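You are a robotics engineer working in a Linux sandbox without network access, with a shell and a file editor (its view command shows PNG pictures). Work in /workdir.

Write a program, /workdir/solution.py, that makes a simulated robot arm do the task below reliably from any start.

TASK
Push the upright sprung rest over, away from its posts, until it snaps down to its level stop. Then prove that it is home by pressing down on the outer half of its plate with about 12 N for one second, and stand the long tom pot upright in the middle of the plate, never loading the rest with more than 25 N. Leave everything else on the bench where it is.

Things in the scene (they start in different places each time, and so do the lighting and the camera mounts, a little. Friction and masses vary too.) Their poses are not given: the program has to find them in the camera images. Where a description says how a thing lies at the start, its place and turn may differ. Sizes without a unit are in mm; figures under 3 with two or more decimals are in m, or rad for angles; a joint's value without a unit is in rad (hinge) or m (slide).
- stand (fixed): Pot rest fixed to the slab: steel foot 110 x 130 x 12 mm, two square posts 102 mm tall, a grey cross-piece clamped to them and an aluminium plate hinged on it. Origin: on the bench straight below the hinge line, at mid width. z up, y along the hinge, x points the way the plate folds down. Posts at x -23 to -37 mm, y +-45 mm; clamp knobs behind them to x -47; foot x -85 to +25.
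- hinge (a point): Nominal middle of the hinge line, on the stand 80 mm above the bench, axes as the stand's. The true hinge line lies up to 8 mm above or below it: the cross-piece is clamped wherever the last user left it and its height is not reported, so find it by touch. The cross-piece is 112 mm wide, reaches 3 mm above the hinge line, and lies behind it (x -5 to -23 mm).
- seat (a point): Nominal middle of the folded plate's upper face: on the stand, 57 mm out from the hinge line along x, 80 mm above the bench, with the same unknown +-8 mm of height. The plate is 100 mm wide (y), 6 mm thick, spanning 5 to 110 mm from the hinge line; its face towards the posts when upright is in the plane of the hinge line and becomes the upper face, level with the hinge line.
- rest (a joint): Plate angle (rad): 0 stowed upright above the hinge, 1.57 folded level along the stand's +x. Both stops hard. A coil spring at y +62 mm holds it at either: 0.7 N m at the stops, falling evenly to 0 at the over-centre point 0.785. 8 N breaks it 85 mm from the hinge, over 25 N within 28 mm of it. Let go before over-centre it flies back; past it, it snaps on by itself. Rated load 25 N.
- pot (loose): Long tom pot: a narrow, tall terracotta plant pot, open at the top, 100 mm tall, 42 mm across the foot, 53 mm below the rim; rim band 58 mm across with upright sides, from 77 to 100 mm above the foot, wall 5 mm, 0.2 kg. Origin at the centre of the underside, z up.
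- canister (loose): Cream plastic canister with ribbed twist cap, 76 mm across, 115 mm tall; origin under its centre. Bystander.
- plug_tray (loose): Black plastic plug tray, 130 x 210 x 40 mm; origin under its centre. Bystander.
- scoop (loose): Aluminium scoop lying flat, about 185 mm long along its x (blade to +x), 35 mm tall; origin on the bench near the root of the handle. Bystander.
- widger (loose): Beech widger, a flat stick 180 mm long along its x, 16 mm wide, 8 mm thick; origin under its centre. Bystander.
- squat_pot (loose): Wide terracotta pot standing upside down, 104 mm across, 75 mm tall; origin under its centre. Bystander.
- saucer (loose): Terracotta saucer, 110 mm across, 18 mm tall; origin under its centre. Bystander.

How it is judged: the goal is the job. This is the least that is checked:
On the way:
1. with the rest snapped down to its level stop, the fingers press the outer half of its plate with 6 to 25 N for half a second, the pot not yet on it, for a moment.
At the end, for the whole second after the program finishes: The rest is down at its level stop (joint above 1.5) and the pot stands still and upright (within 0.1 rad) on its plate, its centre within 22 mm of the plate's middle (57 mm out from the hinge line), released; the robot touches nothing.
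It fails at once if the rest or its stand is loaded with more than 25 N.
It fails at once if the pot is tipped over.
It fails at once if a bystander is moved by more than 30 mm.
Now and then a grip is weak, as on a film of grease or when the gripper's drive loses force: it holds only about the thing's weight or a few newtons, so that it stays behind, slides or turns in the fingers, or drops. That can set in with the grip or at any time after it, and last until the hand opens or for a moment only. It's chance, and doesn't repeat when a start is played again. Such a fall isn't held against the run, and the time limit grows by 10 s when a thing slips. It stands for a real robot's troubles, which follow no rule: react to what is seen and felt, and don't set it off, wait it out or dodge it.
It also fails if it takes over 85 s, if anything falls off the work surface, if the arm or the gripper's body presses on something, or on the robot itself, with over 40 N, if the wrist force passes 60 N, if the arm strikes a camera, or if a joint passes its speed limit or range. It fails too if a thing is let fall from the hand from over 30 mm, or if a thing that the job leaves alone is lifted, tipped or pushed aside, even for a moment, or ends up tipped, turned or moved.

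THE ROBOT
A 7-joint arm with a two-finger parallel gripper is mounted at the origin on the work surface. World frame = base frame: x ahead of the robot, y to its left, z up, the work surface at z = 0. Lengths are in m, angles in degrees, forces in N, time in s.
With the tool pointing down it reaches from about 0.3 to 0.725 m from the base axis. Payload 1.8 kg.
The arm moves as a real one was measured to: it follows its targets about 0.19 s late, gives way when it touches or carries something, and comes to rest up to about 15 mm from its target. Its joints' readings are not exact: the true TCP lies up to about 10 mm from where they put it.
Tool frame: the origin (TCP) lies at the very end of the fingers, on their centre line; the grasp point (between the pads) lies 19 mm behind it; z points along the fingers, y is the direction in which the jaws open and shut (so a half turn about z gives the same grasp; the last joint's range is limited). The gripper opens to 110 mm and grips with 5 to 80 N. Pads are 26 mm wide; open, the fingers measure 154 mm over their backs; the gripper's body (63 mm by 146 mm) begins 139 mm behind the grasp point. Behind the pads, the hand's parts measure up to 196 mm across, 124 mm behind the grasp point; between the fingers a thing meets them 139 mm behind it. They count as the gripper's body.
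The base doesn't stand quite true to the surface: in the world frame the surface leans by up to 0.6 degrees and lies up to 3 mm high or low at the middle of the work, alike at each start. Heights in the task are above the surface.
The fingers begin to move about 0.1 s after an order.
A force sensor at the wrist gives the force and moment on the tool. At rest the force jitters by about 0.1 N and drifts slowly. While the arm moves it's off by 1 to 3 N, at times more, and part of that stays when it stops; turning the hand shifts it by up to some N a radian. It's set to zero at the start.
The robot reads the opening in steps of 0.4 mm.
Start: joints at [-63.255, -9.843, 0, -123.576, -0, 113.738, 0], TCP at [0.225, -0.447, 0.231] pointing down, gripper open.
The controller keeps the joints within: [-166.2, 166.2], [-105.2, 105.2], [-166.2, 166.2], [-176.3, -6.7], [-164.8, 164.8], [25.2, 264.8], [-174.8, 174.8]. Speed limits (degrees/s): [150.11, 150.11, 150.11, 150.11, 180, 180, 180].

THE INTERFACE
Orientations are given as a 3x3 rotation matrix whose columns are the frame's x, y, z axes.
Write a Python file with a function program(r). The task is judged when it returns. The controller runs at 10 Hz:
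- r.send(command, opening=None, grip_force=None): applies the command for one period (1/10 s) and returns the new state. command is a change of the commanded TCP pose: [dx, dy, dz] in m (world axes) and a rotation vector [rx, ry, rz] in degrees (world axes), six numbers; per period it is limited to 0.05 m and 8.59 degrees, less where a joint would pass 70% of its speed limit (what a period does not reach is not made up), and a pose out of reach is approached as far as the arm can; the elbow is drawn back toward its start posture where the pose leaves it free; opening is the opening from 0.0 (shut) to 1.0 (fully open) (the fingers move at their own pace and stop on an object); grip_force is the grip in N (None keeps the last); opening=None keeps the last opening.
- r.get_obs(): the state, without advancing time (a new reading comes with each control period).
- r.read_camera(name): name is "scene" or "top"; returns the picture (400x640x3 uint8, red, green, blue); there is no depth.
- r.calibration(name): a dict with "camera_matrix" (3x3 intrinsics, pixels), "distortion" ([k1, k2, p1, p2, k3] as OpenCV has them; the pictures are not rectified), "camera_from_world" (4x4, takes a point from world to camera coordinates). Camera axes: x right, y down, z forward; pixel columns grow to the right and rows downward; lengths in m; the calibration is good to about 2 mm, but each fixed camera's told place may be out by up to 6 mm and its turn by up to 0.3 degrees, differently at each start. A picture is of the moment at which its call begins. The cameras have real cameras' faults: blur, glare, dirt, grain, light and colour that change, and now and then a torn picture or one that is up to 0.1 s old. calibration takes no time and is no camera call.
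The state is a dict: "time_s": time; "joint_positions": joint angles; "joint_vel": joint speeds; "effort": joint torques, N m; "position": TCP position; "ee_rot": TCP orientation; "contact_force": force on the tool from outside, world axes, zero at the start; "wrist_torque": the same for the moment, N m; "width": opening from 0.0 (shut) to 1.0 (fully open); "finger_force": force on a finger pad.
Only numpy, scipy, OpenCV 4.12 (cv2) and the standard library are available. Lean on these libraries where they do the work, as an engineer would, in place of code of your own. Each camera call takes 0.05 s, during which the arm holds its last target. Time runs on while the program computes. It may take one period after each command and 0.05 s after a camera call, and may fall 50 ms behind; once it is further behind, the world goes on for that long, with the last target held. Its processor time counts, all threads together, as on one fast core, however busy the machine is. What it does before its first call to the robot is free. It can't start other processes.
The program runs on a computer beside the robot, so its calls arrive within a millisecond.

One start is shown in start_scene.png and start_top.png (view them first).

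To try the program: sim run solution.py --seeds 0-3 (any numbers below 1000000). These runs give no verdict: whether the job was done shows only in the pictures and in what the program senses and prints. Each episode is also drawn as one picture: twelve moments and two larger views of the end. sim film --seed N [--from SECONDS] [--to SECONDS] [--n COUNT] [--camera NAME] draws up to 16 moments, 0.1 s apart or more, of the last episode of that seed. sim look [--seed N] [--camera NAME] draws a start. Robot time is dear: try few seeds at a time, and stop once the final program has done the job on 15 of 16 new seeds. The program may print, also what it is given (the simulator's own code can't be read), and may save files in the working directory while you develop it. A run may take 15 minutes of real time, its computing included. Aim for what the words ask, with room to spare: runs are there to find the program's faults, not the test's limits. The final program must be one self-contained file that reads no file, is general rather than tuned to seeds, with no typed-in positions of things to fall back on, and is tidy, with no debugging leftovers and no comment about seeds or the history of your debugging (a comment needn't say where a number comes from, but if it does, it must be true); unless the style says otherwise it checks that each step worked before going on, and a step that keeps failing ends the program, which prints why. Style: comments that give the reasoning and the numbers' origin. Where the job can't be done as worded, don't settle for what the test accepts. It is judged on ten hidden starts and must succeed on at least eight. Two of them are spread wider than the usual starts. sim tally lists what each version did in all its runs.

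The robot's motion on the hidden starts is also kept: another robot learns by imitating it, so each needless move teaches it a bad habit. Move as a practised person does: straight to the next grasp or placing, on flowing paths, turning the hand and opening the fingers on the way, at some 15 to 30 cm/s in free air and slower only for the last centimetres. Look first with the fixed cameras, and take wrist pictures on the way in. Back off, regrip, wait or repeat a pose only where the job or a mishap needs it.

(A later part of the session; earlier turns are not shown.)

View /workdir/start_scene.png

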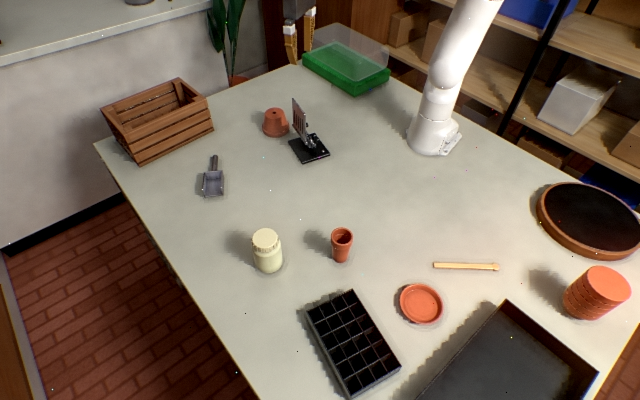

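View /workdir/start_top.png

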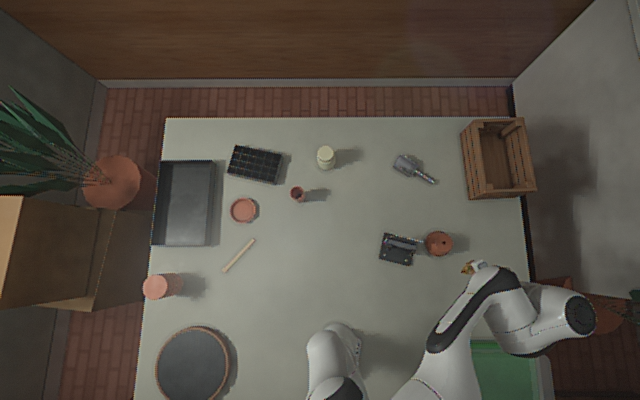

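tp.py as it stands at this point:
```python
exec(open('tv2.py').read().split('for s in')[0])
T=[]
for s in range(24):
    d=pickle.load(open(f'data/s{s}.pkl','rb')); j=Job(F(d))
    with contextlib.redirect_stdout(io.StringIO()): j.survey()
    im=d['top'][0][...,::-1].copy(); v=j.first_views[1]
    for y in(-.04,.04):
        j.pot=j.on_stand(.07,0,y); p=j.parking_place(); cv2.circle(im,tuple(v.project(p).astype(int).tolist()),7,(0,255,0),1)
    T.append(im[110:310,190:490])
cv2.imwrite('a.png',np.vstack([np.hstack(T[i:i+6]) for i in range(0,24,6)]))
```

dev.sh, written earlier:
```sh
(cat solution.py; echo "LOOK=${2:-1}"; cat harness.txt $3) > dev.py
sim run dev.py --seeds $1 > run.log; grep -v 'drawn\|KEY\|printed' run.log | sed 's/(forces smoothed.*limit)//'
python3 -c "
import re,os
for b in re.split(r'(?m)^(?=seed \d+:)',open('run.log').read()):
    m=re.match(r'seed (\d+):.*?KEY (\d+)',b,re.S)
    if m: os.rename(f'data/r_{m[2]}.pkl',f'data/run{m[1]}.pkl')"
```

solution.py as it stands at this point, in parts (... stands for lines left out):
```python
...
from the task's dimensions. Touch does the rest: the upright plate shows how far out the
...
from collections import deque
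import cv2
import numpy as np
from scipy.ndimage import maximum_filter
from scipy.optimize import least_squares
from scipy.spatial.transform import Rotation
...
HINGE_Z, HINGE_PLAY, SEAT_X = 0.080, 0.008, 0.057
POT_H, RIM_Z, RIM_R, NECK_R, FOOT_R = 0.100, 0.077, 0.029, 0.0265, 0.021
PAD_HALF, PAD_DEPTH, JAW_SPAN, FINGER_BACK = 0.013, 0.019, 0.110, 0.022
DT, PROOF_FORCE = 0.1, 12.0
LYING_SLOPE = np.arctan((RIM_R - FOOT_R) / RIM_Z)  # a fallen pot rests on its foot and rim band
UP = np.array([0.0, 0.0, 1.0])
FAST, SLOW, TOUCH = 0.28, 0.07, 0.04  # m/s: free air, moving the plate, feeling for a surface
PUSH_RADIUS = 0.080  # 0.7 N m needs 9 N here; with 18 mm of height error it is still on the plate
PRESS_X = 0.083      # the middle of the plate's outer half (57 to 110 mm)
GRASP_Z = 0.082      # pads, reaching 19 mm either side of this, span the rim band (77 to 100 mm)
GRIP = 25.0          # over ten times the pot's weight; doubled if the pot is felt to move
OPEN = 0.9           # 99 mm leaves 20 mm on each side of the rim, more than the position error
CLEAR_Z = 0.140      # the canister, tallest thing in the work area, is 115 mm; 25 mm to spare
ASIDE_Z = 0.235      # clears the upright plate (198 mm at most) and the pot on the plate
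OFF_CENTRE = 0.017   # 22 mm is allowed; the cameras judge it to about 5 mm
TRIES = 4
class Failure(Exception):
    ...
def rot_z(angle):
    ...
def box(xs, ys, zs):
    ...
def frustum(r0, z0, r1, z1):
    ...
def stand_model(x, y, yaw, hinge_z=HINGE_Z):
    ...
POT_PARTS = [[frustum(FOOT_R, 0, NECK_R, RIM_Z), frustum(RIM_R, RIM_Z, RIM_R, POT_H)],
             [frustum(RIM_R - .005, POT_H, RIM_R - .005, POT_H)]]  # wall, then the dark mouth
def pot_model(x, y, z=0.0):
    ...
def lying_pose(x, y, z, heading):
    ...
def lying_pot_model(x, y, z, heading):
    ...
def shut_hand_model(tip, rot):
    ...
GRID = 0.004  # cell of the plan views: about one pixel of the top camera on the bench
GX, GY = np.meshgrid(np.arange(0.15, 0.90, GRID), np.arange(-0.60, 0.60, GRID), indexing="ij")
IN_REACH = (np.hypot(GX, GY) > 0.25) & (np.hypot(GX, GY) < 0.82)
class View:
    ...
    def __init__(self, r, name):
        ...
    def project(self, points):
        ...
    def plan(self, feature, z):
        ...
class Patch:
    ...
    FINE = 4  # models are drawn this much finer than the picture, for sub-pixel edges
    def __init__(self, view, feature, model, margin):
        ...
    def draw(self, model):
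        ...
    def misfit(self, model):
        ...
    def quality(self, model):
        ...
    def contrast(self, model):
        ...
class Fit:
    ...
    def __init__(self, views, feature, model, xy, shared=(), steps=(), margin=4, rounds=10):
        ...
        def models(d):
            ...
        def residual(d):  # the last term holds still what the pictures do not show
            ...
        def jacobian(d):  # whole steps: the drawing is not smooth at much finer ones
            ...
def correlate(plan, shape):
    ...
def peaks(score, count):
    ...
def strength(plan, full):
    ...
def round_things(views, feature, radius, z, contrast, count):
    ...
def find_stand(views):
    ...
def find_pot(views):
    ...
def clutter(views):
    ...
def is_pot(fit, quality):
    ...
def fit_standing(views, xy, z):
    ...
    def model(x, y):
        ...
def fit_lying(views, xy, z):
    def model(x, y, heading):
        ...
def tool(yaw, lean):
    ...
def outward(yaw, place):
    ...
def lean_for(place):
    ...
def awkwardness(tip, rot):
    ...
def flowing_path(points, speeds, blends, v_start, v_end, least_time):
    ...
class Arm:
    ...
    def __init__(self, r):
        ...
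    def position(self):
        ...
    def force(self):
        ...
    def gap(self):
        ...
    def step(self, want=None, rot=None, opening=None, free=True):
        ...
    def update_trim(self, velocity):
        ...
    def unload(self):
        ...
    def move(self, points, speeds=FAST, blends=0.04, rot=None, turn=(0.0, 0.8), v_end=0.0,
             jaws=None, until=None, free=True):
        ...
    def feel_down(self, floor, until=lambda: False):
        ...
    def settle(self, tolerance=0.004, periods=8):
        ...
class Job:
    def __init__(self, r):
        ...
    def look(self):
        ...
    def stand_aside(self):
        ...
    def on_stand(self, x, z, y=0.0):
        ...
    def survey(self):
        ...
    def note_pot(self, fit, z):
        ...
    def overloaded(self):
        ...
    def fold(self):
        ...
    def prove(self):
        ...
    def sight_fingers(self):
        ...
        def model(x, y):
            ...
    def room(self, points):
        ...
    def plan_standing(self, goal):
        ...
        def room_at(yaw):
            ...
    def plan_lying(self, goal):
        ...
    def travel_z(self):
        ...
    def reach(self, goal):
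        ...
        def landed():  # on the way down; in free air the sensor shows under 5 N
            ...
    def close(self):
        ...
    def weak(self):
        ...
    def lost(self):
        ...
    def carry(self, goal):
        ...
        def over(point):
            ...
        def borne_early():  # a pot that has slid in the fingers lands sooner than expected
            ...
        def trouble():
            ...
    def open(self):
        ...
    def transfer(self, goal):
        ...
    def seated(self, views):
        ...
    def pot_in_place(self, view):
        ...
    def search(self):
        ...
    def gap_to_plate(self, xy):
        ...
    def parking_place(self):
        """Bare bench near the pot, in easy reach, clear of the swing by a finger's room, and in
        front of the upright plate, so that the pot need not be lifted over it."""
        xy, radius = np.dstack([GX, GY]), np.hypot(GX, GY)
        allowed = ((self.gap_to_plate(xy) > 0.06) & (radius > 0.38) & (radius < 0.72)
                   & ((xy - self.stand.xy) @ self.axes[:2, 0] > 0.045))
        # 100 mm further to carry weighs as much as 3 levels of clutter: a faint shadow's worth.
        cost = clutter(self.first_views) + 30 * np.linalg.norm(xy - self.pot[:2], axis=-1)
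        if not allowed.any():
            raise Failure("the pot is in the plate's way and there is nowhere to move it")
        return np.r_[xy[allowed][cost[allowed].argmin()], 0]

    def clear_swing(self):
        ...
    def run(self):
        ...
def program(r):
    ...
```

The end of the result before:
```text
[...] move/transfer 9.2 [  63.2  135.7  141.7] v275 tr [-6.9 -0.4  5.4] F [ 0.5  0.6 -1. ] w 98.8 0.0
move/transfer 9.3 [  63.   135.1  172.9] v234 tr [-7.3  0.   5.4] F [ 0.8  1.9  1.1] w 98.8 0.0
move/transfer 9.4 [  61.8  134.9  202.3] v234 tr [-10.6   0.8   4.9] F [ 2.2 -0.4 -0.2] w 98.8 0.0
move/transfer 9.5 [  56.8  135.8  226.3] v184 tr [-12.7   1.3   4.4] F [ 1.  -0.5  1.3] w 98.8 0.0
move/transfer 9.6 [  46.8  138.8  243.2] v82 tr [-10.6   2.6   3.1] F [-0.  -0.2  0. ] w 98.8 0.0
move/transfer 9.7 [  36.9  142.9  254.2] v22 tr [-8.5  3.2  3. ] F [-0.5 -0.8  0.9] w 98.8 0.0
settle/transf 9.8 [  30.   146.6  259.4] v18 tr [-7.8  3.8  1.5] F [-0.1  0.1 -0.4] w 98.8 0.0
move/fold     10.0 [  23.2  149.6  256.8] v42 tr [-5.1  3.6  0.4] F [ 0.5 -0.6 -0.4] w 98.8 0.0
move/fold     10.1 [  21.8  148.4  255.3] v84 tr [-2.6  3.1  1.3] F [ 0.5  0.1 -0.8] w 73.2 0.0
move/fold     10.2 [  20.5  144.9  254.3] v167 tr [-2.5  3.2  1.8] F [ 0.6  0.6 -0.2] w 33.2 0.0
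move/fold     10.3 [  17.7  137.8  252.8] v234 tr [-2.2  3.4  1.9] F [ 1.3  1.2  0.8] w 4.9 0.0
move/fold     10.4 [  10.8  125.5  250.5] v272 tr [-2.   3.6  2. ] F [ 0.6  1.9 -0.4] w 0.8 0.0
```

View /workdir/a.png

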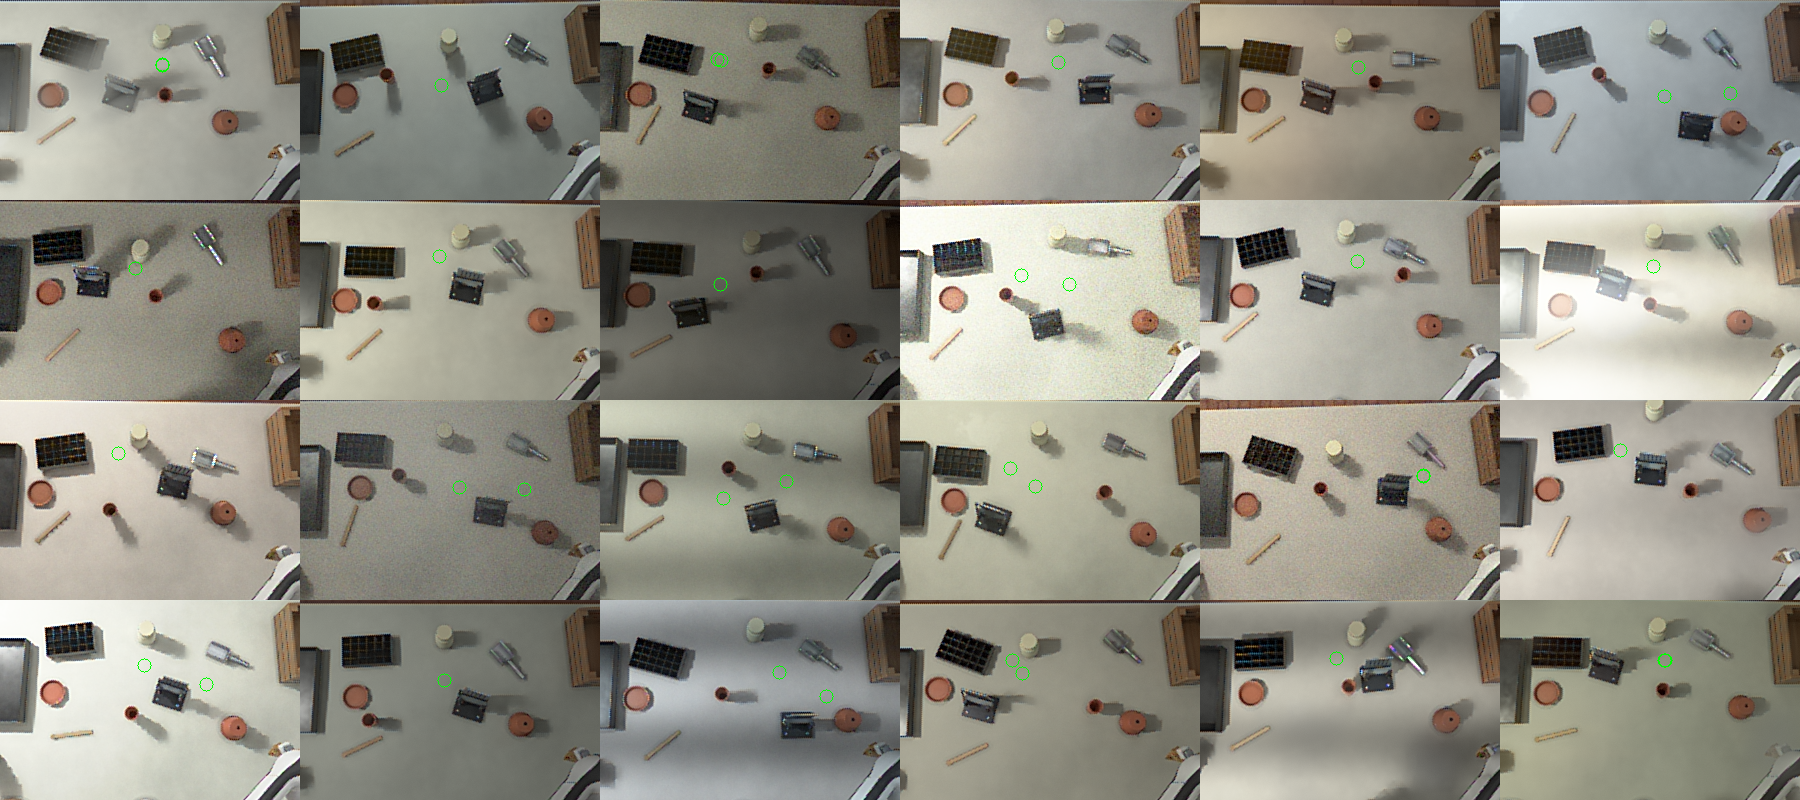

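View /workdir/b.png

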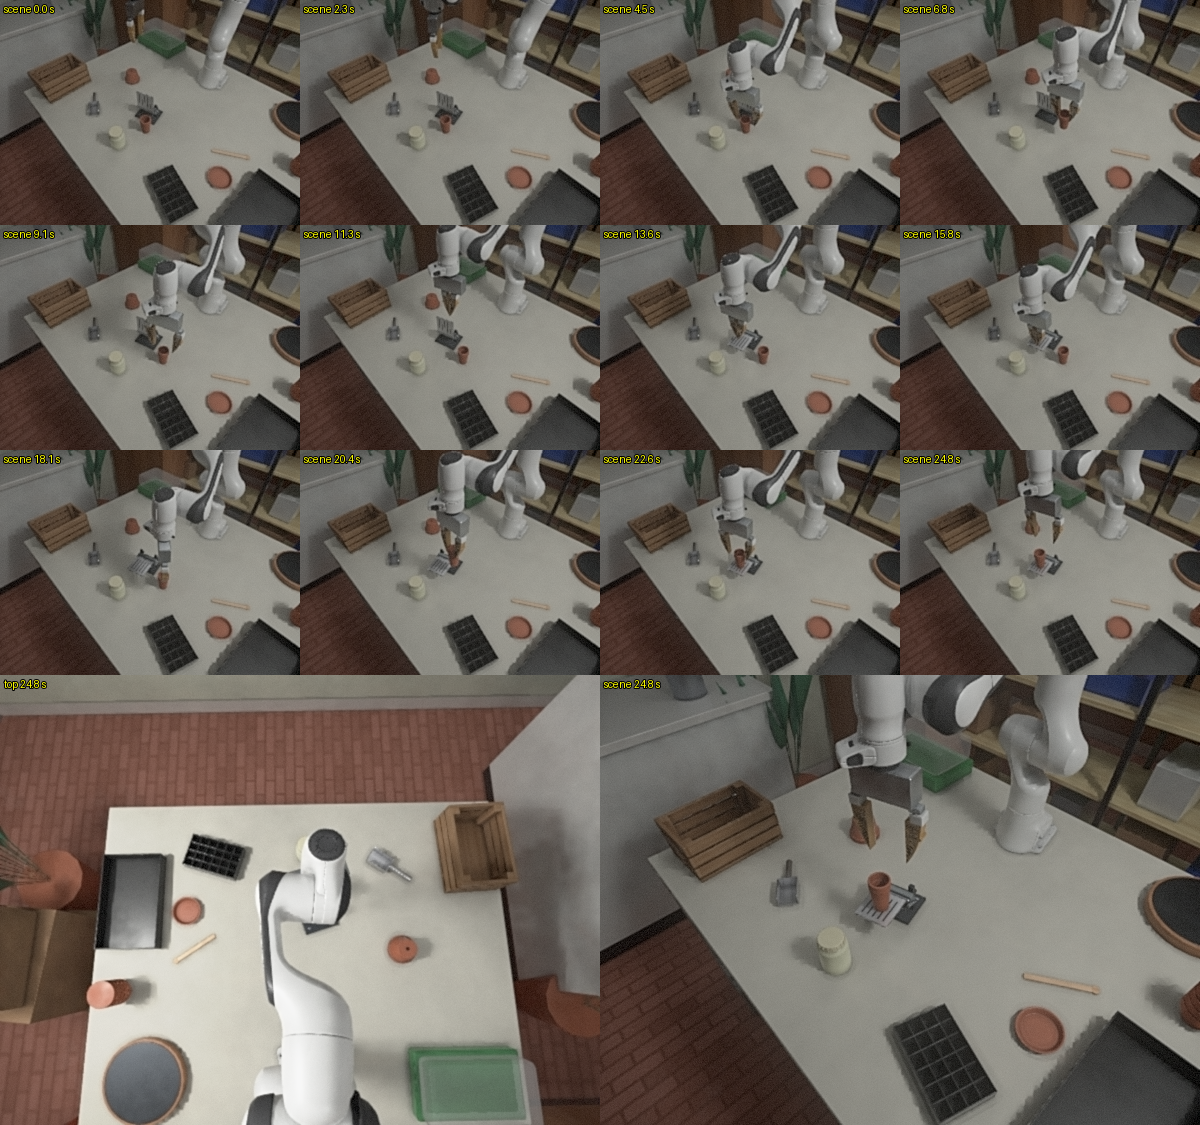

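```bash
cd /workdir; python3 - <<'E'
s=open('solution.py').read()
a='''        # 100 mm further to carry'''
assert s.count(a)==1
s=s.replace(a,'''        for centre, size in self.obstacles:  # the open fingers reach about 70 mm from the pot
            allowed &= np.linalg.norm(xy - centre, axis=-1) > size + 0.08
'''+a)
open('solution.py','w').write(s)
E
python3 tp.py; cp a.png b.png; sim run solution.py --seeds 301,400-415 | grep -v 'printed\|drawn\|plate met\|fingers seen' | sed 's/(forces smoothed.*limit)//'; python3 -c "
import cv2,glob,numpy as np,os
T=[cv2.imread(max(glob.glob(f'pics/film_*_{s}.png'),key=os.path.getmtime))[675+20:675+400,600+60:1200-100] for s in range(400,416)]
cv2.imwrite('a.png',np.vstack([np.hstack(T[i:i+4]) for i in range(0,16,4)]))"; sim tally | tail -3; grep -n -i 'seed\|open(\|pickle' solution.py
```

View /workdir/a.png

```text
seed 301: ran (28.82 s, 0.82 s of it while the program computed)
  peaks : {'wrist_N': 13.0, 'joint_speed': 0.51}
    stand at [ 0.514 -0.056] facing 17 deg, pot at [0.574 0.01 ]
    the pot is in the plate's way; moving it aside
    pressed with 11.7 N for 1 s, plate at 80 mm
    the grip did not hold; taking the pot again
    done: the pot stands 4 mm from the middle of the plate
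seed 400: ran (19.04 s, 0.34 s of it while the program computed)
  peaks : {'wrist_N': 13.24, 'joint_speed': 0.29}
    stand at [ 0.558 -0.288] facing -4 deg, pot at [0.491 0.108]
    pressed with 11.6 N for 1 s, plate at 81 mm
    the grip is weak; gripping again
    done: the pot stands 5 mm from the middle of the plate
seed 401: ran (16.77 s, 0.37 s of it while the program computed)
  peaks : {'wrist_N': 12.91, 'joint_speed': 0.25}
    stand at [0.446 0.154] facing 15 deg, pot at [ 0.605 -0.057]
    pressed with 11.8 N for 1 s, plate at 74 mm
    done: the pot stands 4 mm from the middle of the plate
seed 402: ran (17.74 s, 0.34 s of it while the program computed)
  peaks : {'wrist_N': 14.1, 'joint_speed': 0.24}
    stand at [ 0.469 -0.216] facing -7 deg, pot at [0.388 0.255]
    pressed with 12.1 N for 1 s, plate at 80 mm
    done: the pot stands 7 mm from the middle of the plate
seed 403: ran (17.32 s, 0.53 s of it while the program computed)
  peaks : {'wrist_N': 13.69, 'joint_speed': 0.27}
    stand at [ 0.467 -0.167] facing 16 deg, pot at [0.441 0.267]
    pressed with 11.9 N for 1 s, plate at 75 mm
    done: the pot stands 3 mm from the middle of the plate
seed 404: ran (18.29 s, 0.99 s of it while the program computed)
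  peaks : {'wrist_N': 13.07, 'joint_speed': 0.25}
    stand at [0.411 0.118] facing 3 deg, pot at [ 0.536 -0.236]
    pressed with 11.8 N for 1 s, plate at 72 mm
    done: the pot stands 7 mm from the middle of the plate
seed 405: ran (17.35 s, 0.95 s of it while the program computed)
  peaks : {'wrist_N': 13.23, 'joint_speed': 0.3}
    stand at [ 0.615 -0.173] facing 16 deg, pot at [0.54  0.092]
    pressed with 11.6 N for 1 s, plate at 72 mm
    done: the pot stands 5 mm from the middle of the plate
seed 406: ran (16.43 s, 0.53 s of it while the program computed)
  peaks : {'wrist_N': 13.03, 'joint_speed': 0.24}
    stand at [0.414 0.084] facing -0 deg, pot at [ 0.537 -0.095]
    pressed with 11.8 N for 1 s, plate at 76 mm
    done: the pot stands 1 mm from the middle of the plate
seed 407: ran (17.55 s, 0.35 s of it while the program computed)
  peaks : {'wrist_N': 12.48, 'joint_speed': 0.26}
    stand at [0.517 0.164] facing -0 deg, pot at [ 0.47  -0.159]
    pressed with 11.7 N for 1 s, plate at 77 mm
    done: the pot stands 7 mm from the middle of the plate
seed 408: ran (17.35 s, 0.95 s of it while the program computed)
  peaks : {'wrist_N': 12.55, 'joint_speed': 0.24}
    stand at [0.418 0.034] facing -19 deg, pot at [ 0.407 -0.199]
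    pressed with 11.7 N for 1 s, plate at 76 mm
    done: the pot stands 5 mm from the middle of the plate
seed 409: ran (17.57 s, 0.87 s of it while the program computed)
  peaks : {'wrist_N': 12.36, 'joint_speed': 0.33}
    stand at [0.615 0.11 ] facing 15 deg, pot at [ 0.422 -0.117]
    pressed with 11.4 N for 1 s, plate at 86 mm
    done: the pot stands 12 mm from the middle of the plate
seed 410: ran (19.25 s, 0.85 s of it while the program computed)
  peaks : {'wrist_N': 13.3, 'joint_speed': 0.27}
    stand at [0.598 0.204] facing -0 deg, pot at [ 0.499 -0.191]
    pressed with 11.7 N for 1 s, plate at 81 mm
    done: the pot stands 3 mm from the middle of the plate
seed 411: ran (18.49 s, 0.59 s of it while the program computed)
  peaks : {'wrist_N': 14.05, 'joint_speed': 0.29}
    stand at [ 0.638 -0.101] facing 11 deg, pot at [0.442 0.309]
    pressed with 11.9 N for 1 s, plate at 76 mm
    done: the pot stands 8 mm from the middle of the plate
seed 412: ran (16.75 s, 0.35 s of it while the program computed)
  peaks : {'wrist_N': 13.68, 'joint_speed': 0.23}
    stand at [0.55  0.043] facing -15 deg, pot at [ 0.535 -0.141]
    pressed with 12.4 N for 1 s, plate at 75 mm
    done: the pot stands 3 mm from the middle of the plate
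seed 413: ran (19.92 s, 0.92 s of it while the program computed)
  peaks : {'wrist_N': 13.68, 'joint_speed': 0.27}
    stand at [0.387 0.264] facing -15 deg, pot at [ 0.558 -0.201]
    pressed with 12.2 N for 1 s, plate at 72 mm
    done: the pot stands 6 mm from the middle of the plate
seed 414: ran (17.27 s, 0.87 s of it while the program computed)
  peaks : {'wrist_N': 13.0, 'joint_speed': 0.25}
    stand at [0.501 0.052] facing 0 deg, pot at [ 0.402 -0.172]
    pressed with 11.9 N for 1 s, plate at 75 mm
    done: the pot stands 7 mm from the middle of the plate
seed 415: ran (18.47 s, 0.57 s of it while the program computed)
  peaks : {'wrist_N': 12.6, 'joint_speed': 0.27}
    stand at [0.466 0.247] facing 3 deg, pot at [ 0.525 -0.159]
    pressed with 11.6 N for 1 s, plate at 79 mm
    done: the pot stands 4 mm from the middle of the plate
17 run
version 17, solution.py: 18 runs, on seeds 203,205,300-315; peak wrist force 19 N, highest fall 0 mm, largest shift of a thing to be left alone 0 mm
version 18, dev.py: 1 runs, on seeds 301; peak wrist force 12 N, highest fall 0 mm, largest shift of a thing to be left alone 0 mm
version 19, solution.py as it stands: 17 runs, on seeds 301,400-415; peak wrist force 14 N, highest fall 0 mm, largest shift of a thing to be left alone 0 mm
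786:    def open(self):
796:                self.open()
```

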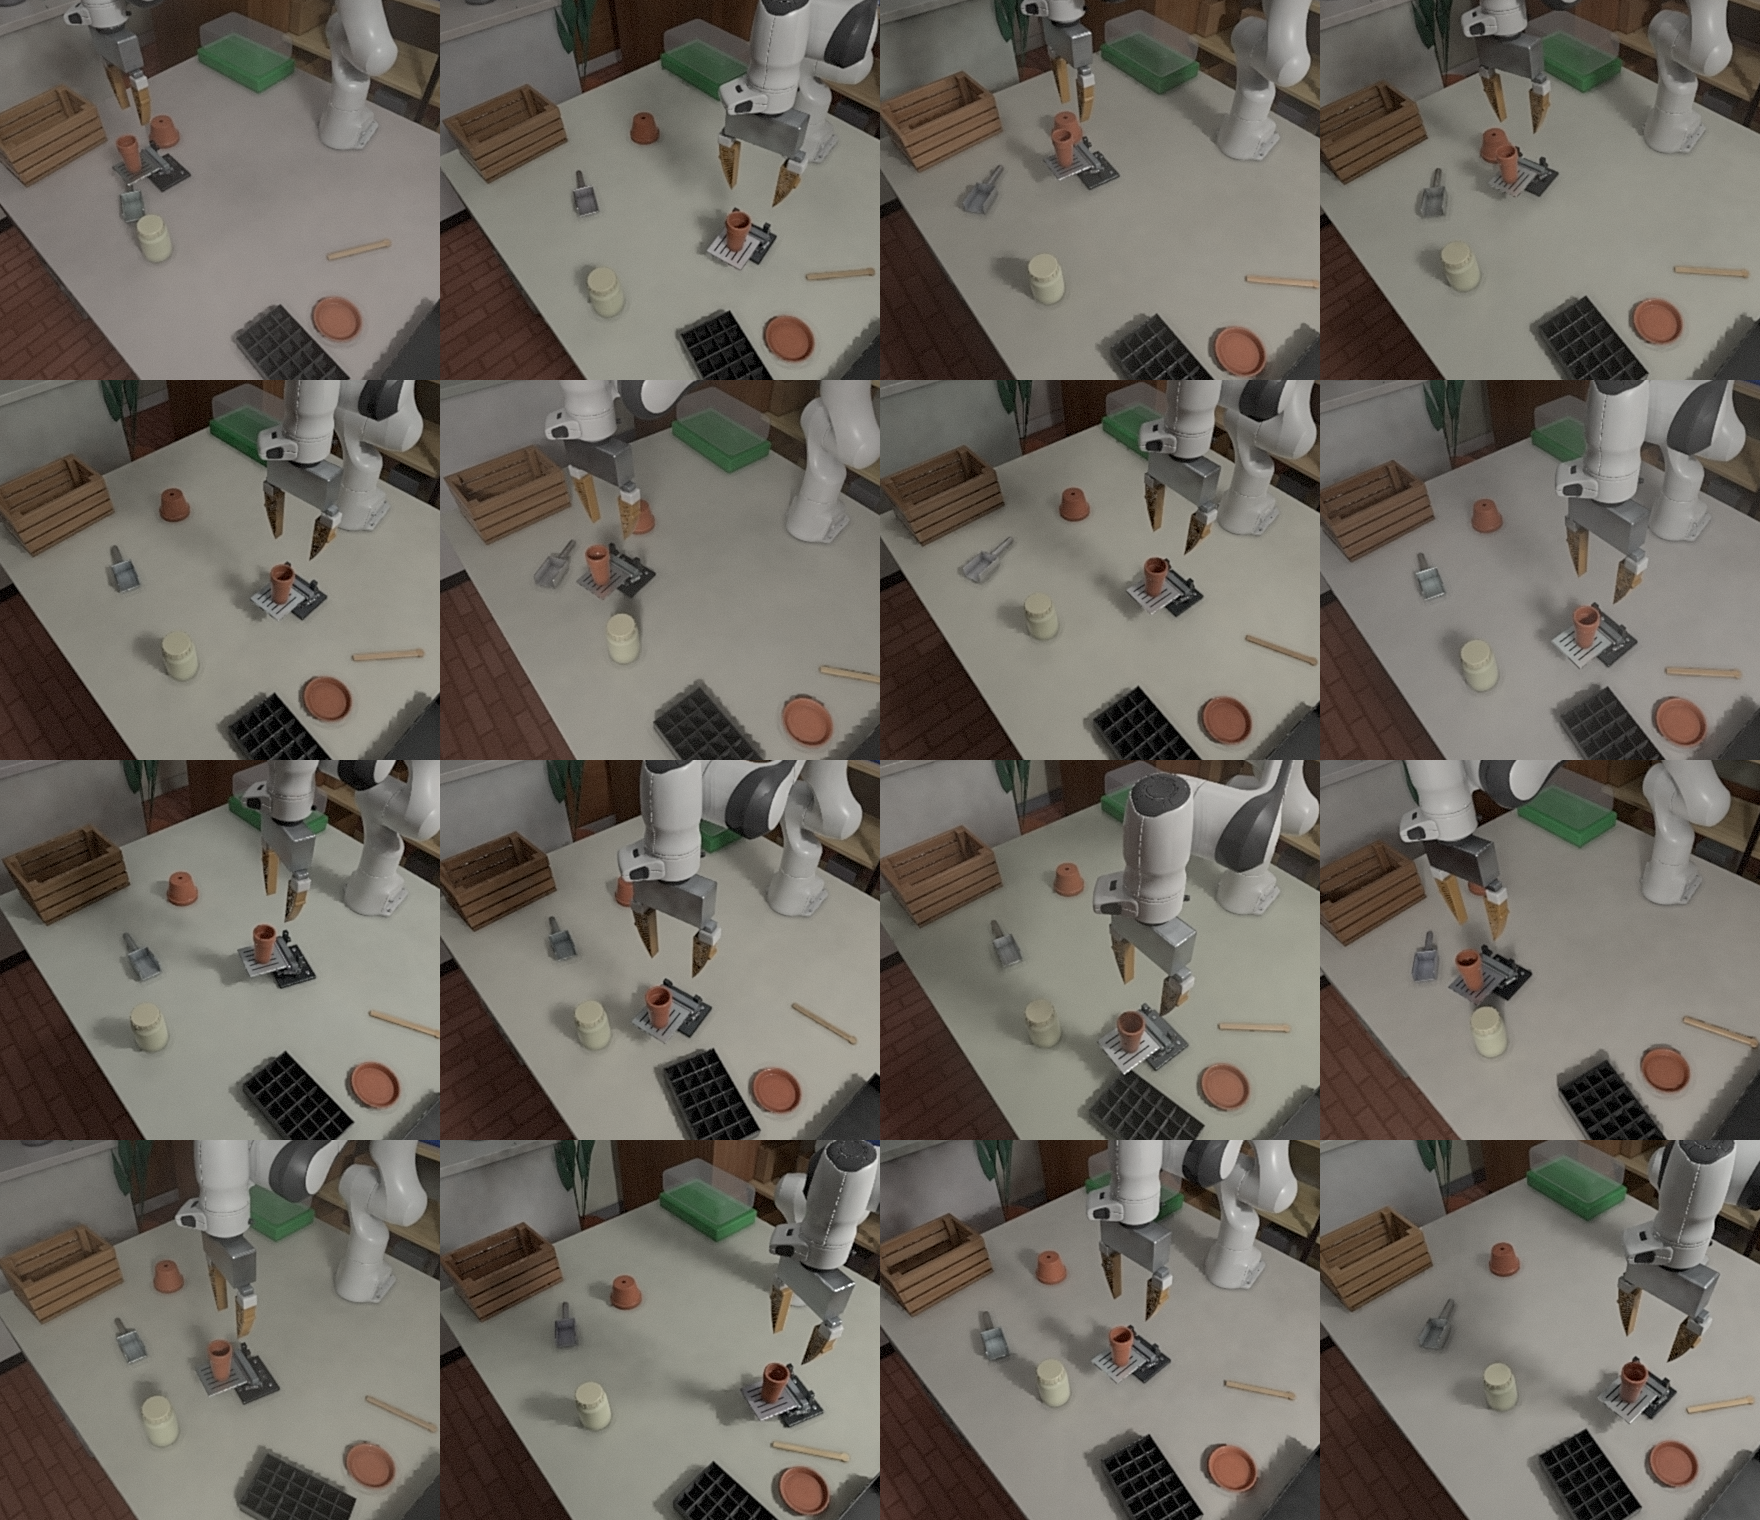

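```bash
cd /workdir; cat > tl.py <<'E'
exec(open('tv2.py').read().split('for s in')[0])
j=Job(F(pickle.load(open('data/s3.pkl','rb')))); j.survey(); j.folded=True
for h in np.arange(6):
    j.pot,j.heading=np.array([.52,.05,0]),float(h); foot,tip,take,put=j.plan_lying(j.on_stand(SEAT_X,.08))
    print(h,'pot axis after righting',put@take.T@lying_pose(.52,.05,0,h)[1][:,2])
E
python3 tl.py; mkdir -p dev; mv t?.py tv2.py vis*.py exp1.py idn*.py f[cv].py ev.py pl.py ren.py cap.py dev.py v17.py dev.sh *.txt *.log [abez].png e0.png f?.png dev/; ls
```

```text
stand at [ 0.56 -0.18] facing 4 deg, pot at [ 0.56  0.16]
0 pot axis after righting [ 0.  0.  1.]
1 pot axis after righting [ 0.  0.  1.]
2 pot axis after righting [ 0.  0.  1.]
3 pot axis after righting [-0.  0.  1.]
4 pot axis after righting [-0. -0.  1.]
5 pot axis after righting [-0. -0.  1.]
data
dev
pics
solution.py
start_scene.png
start_top.png
```

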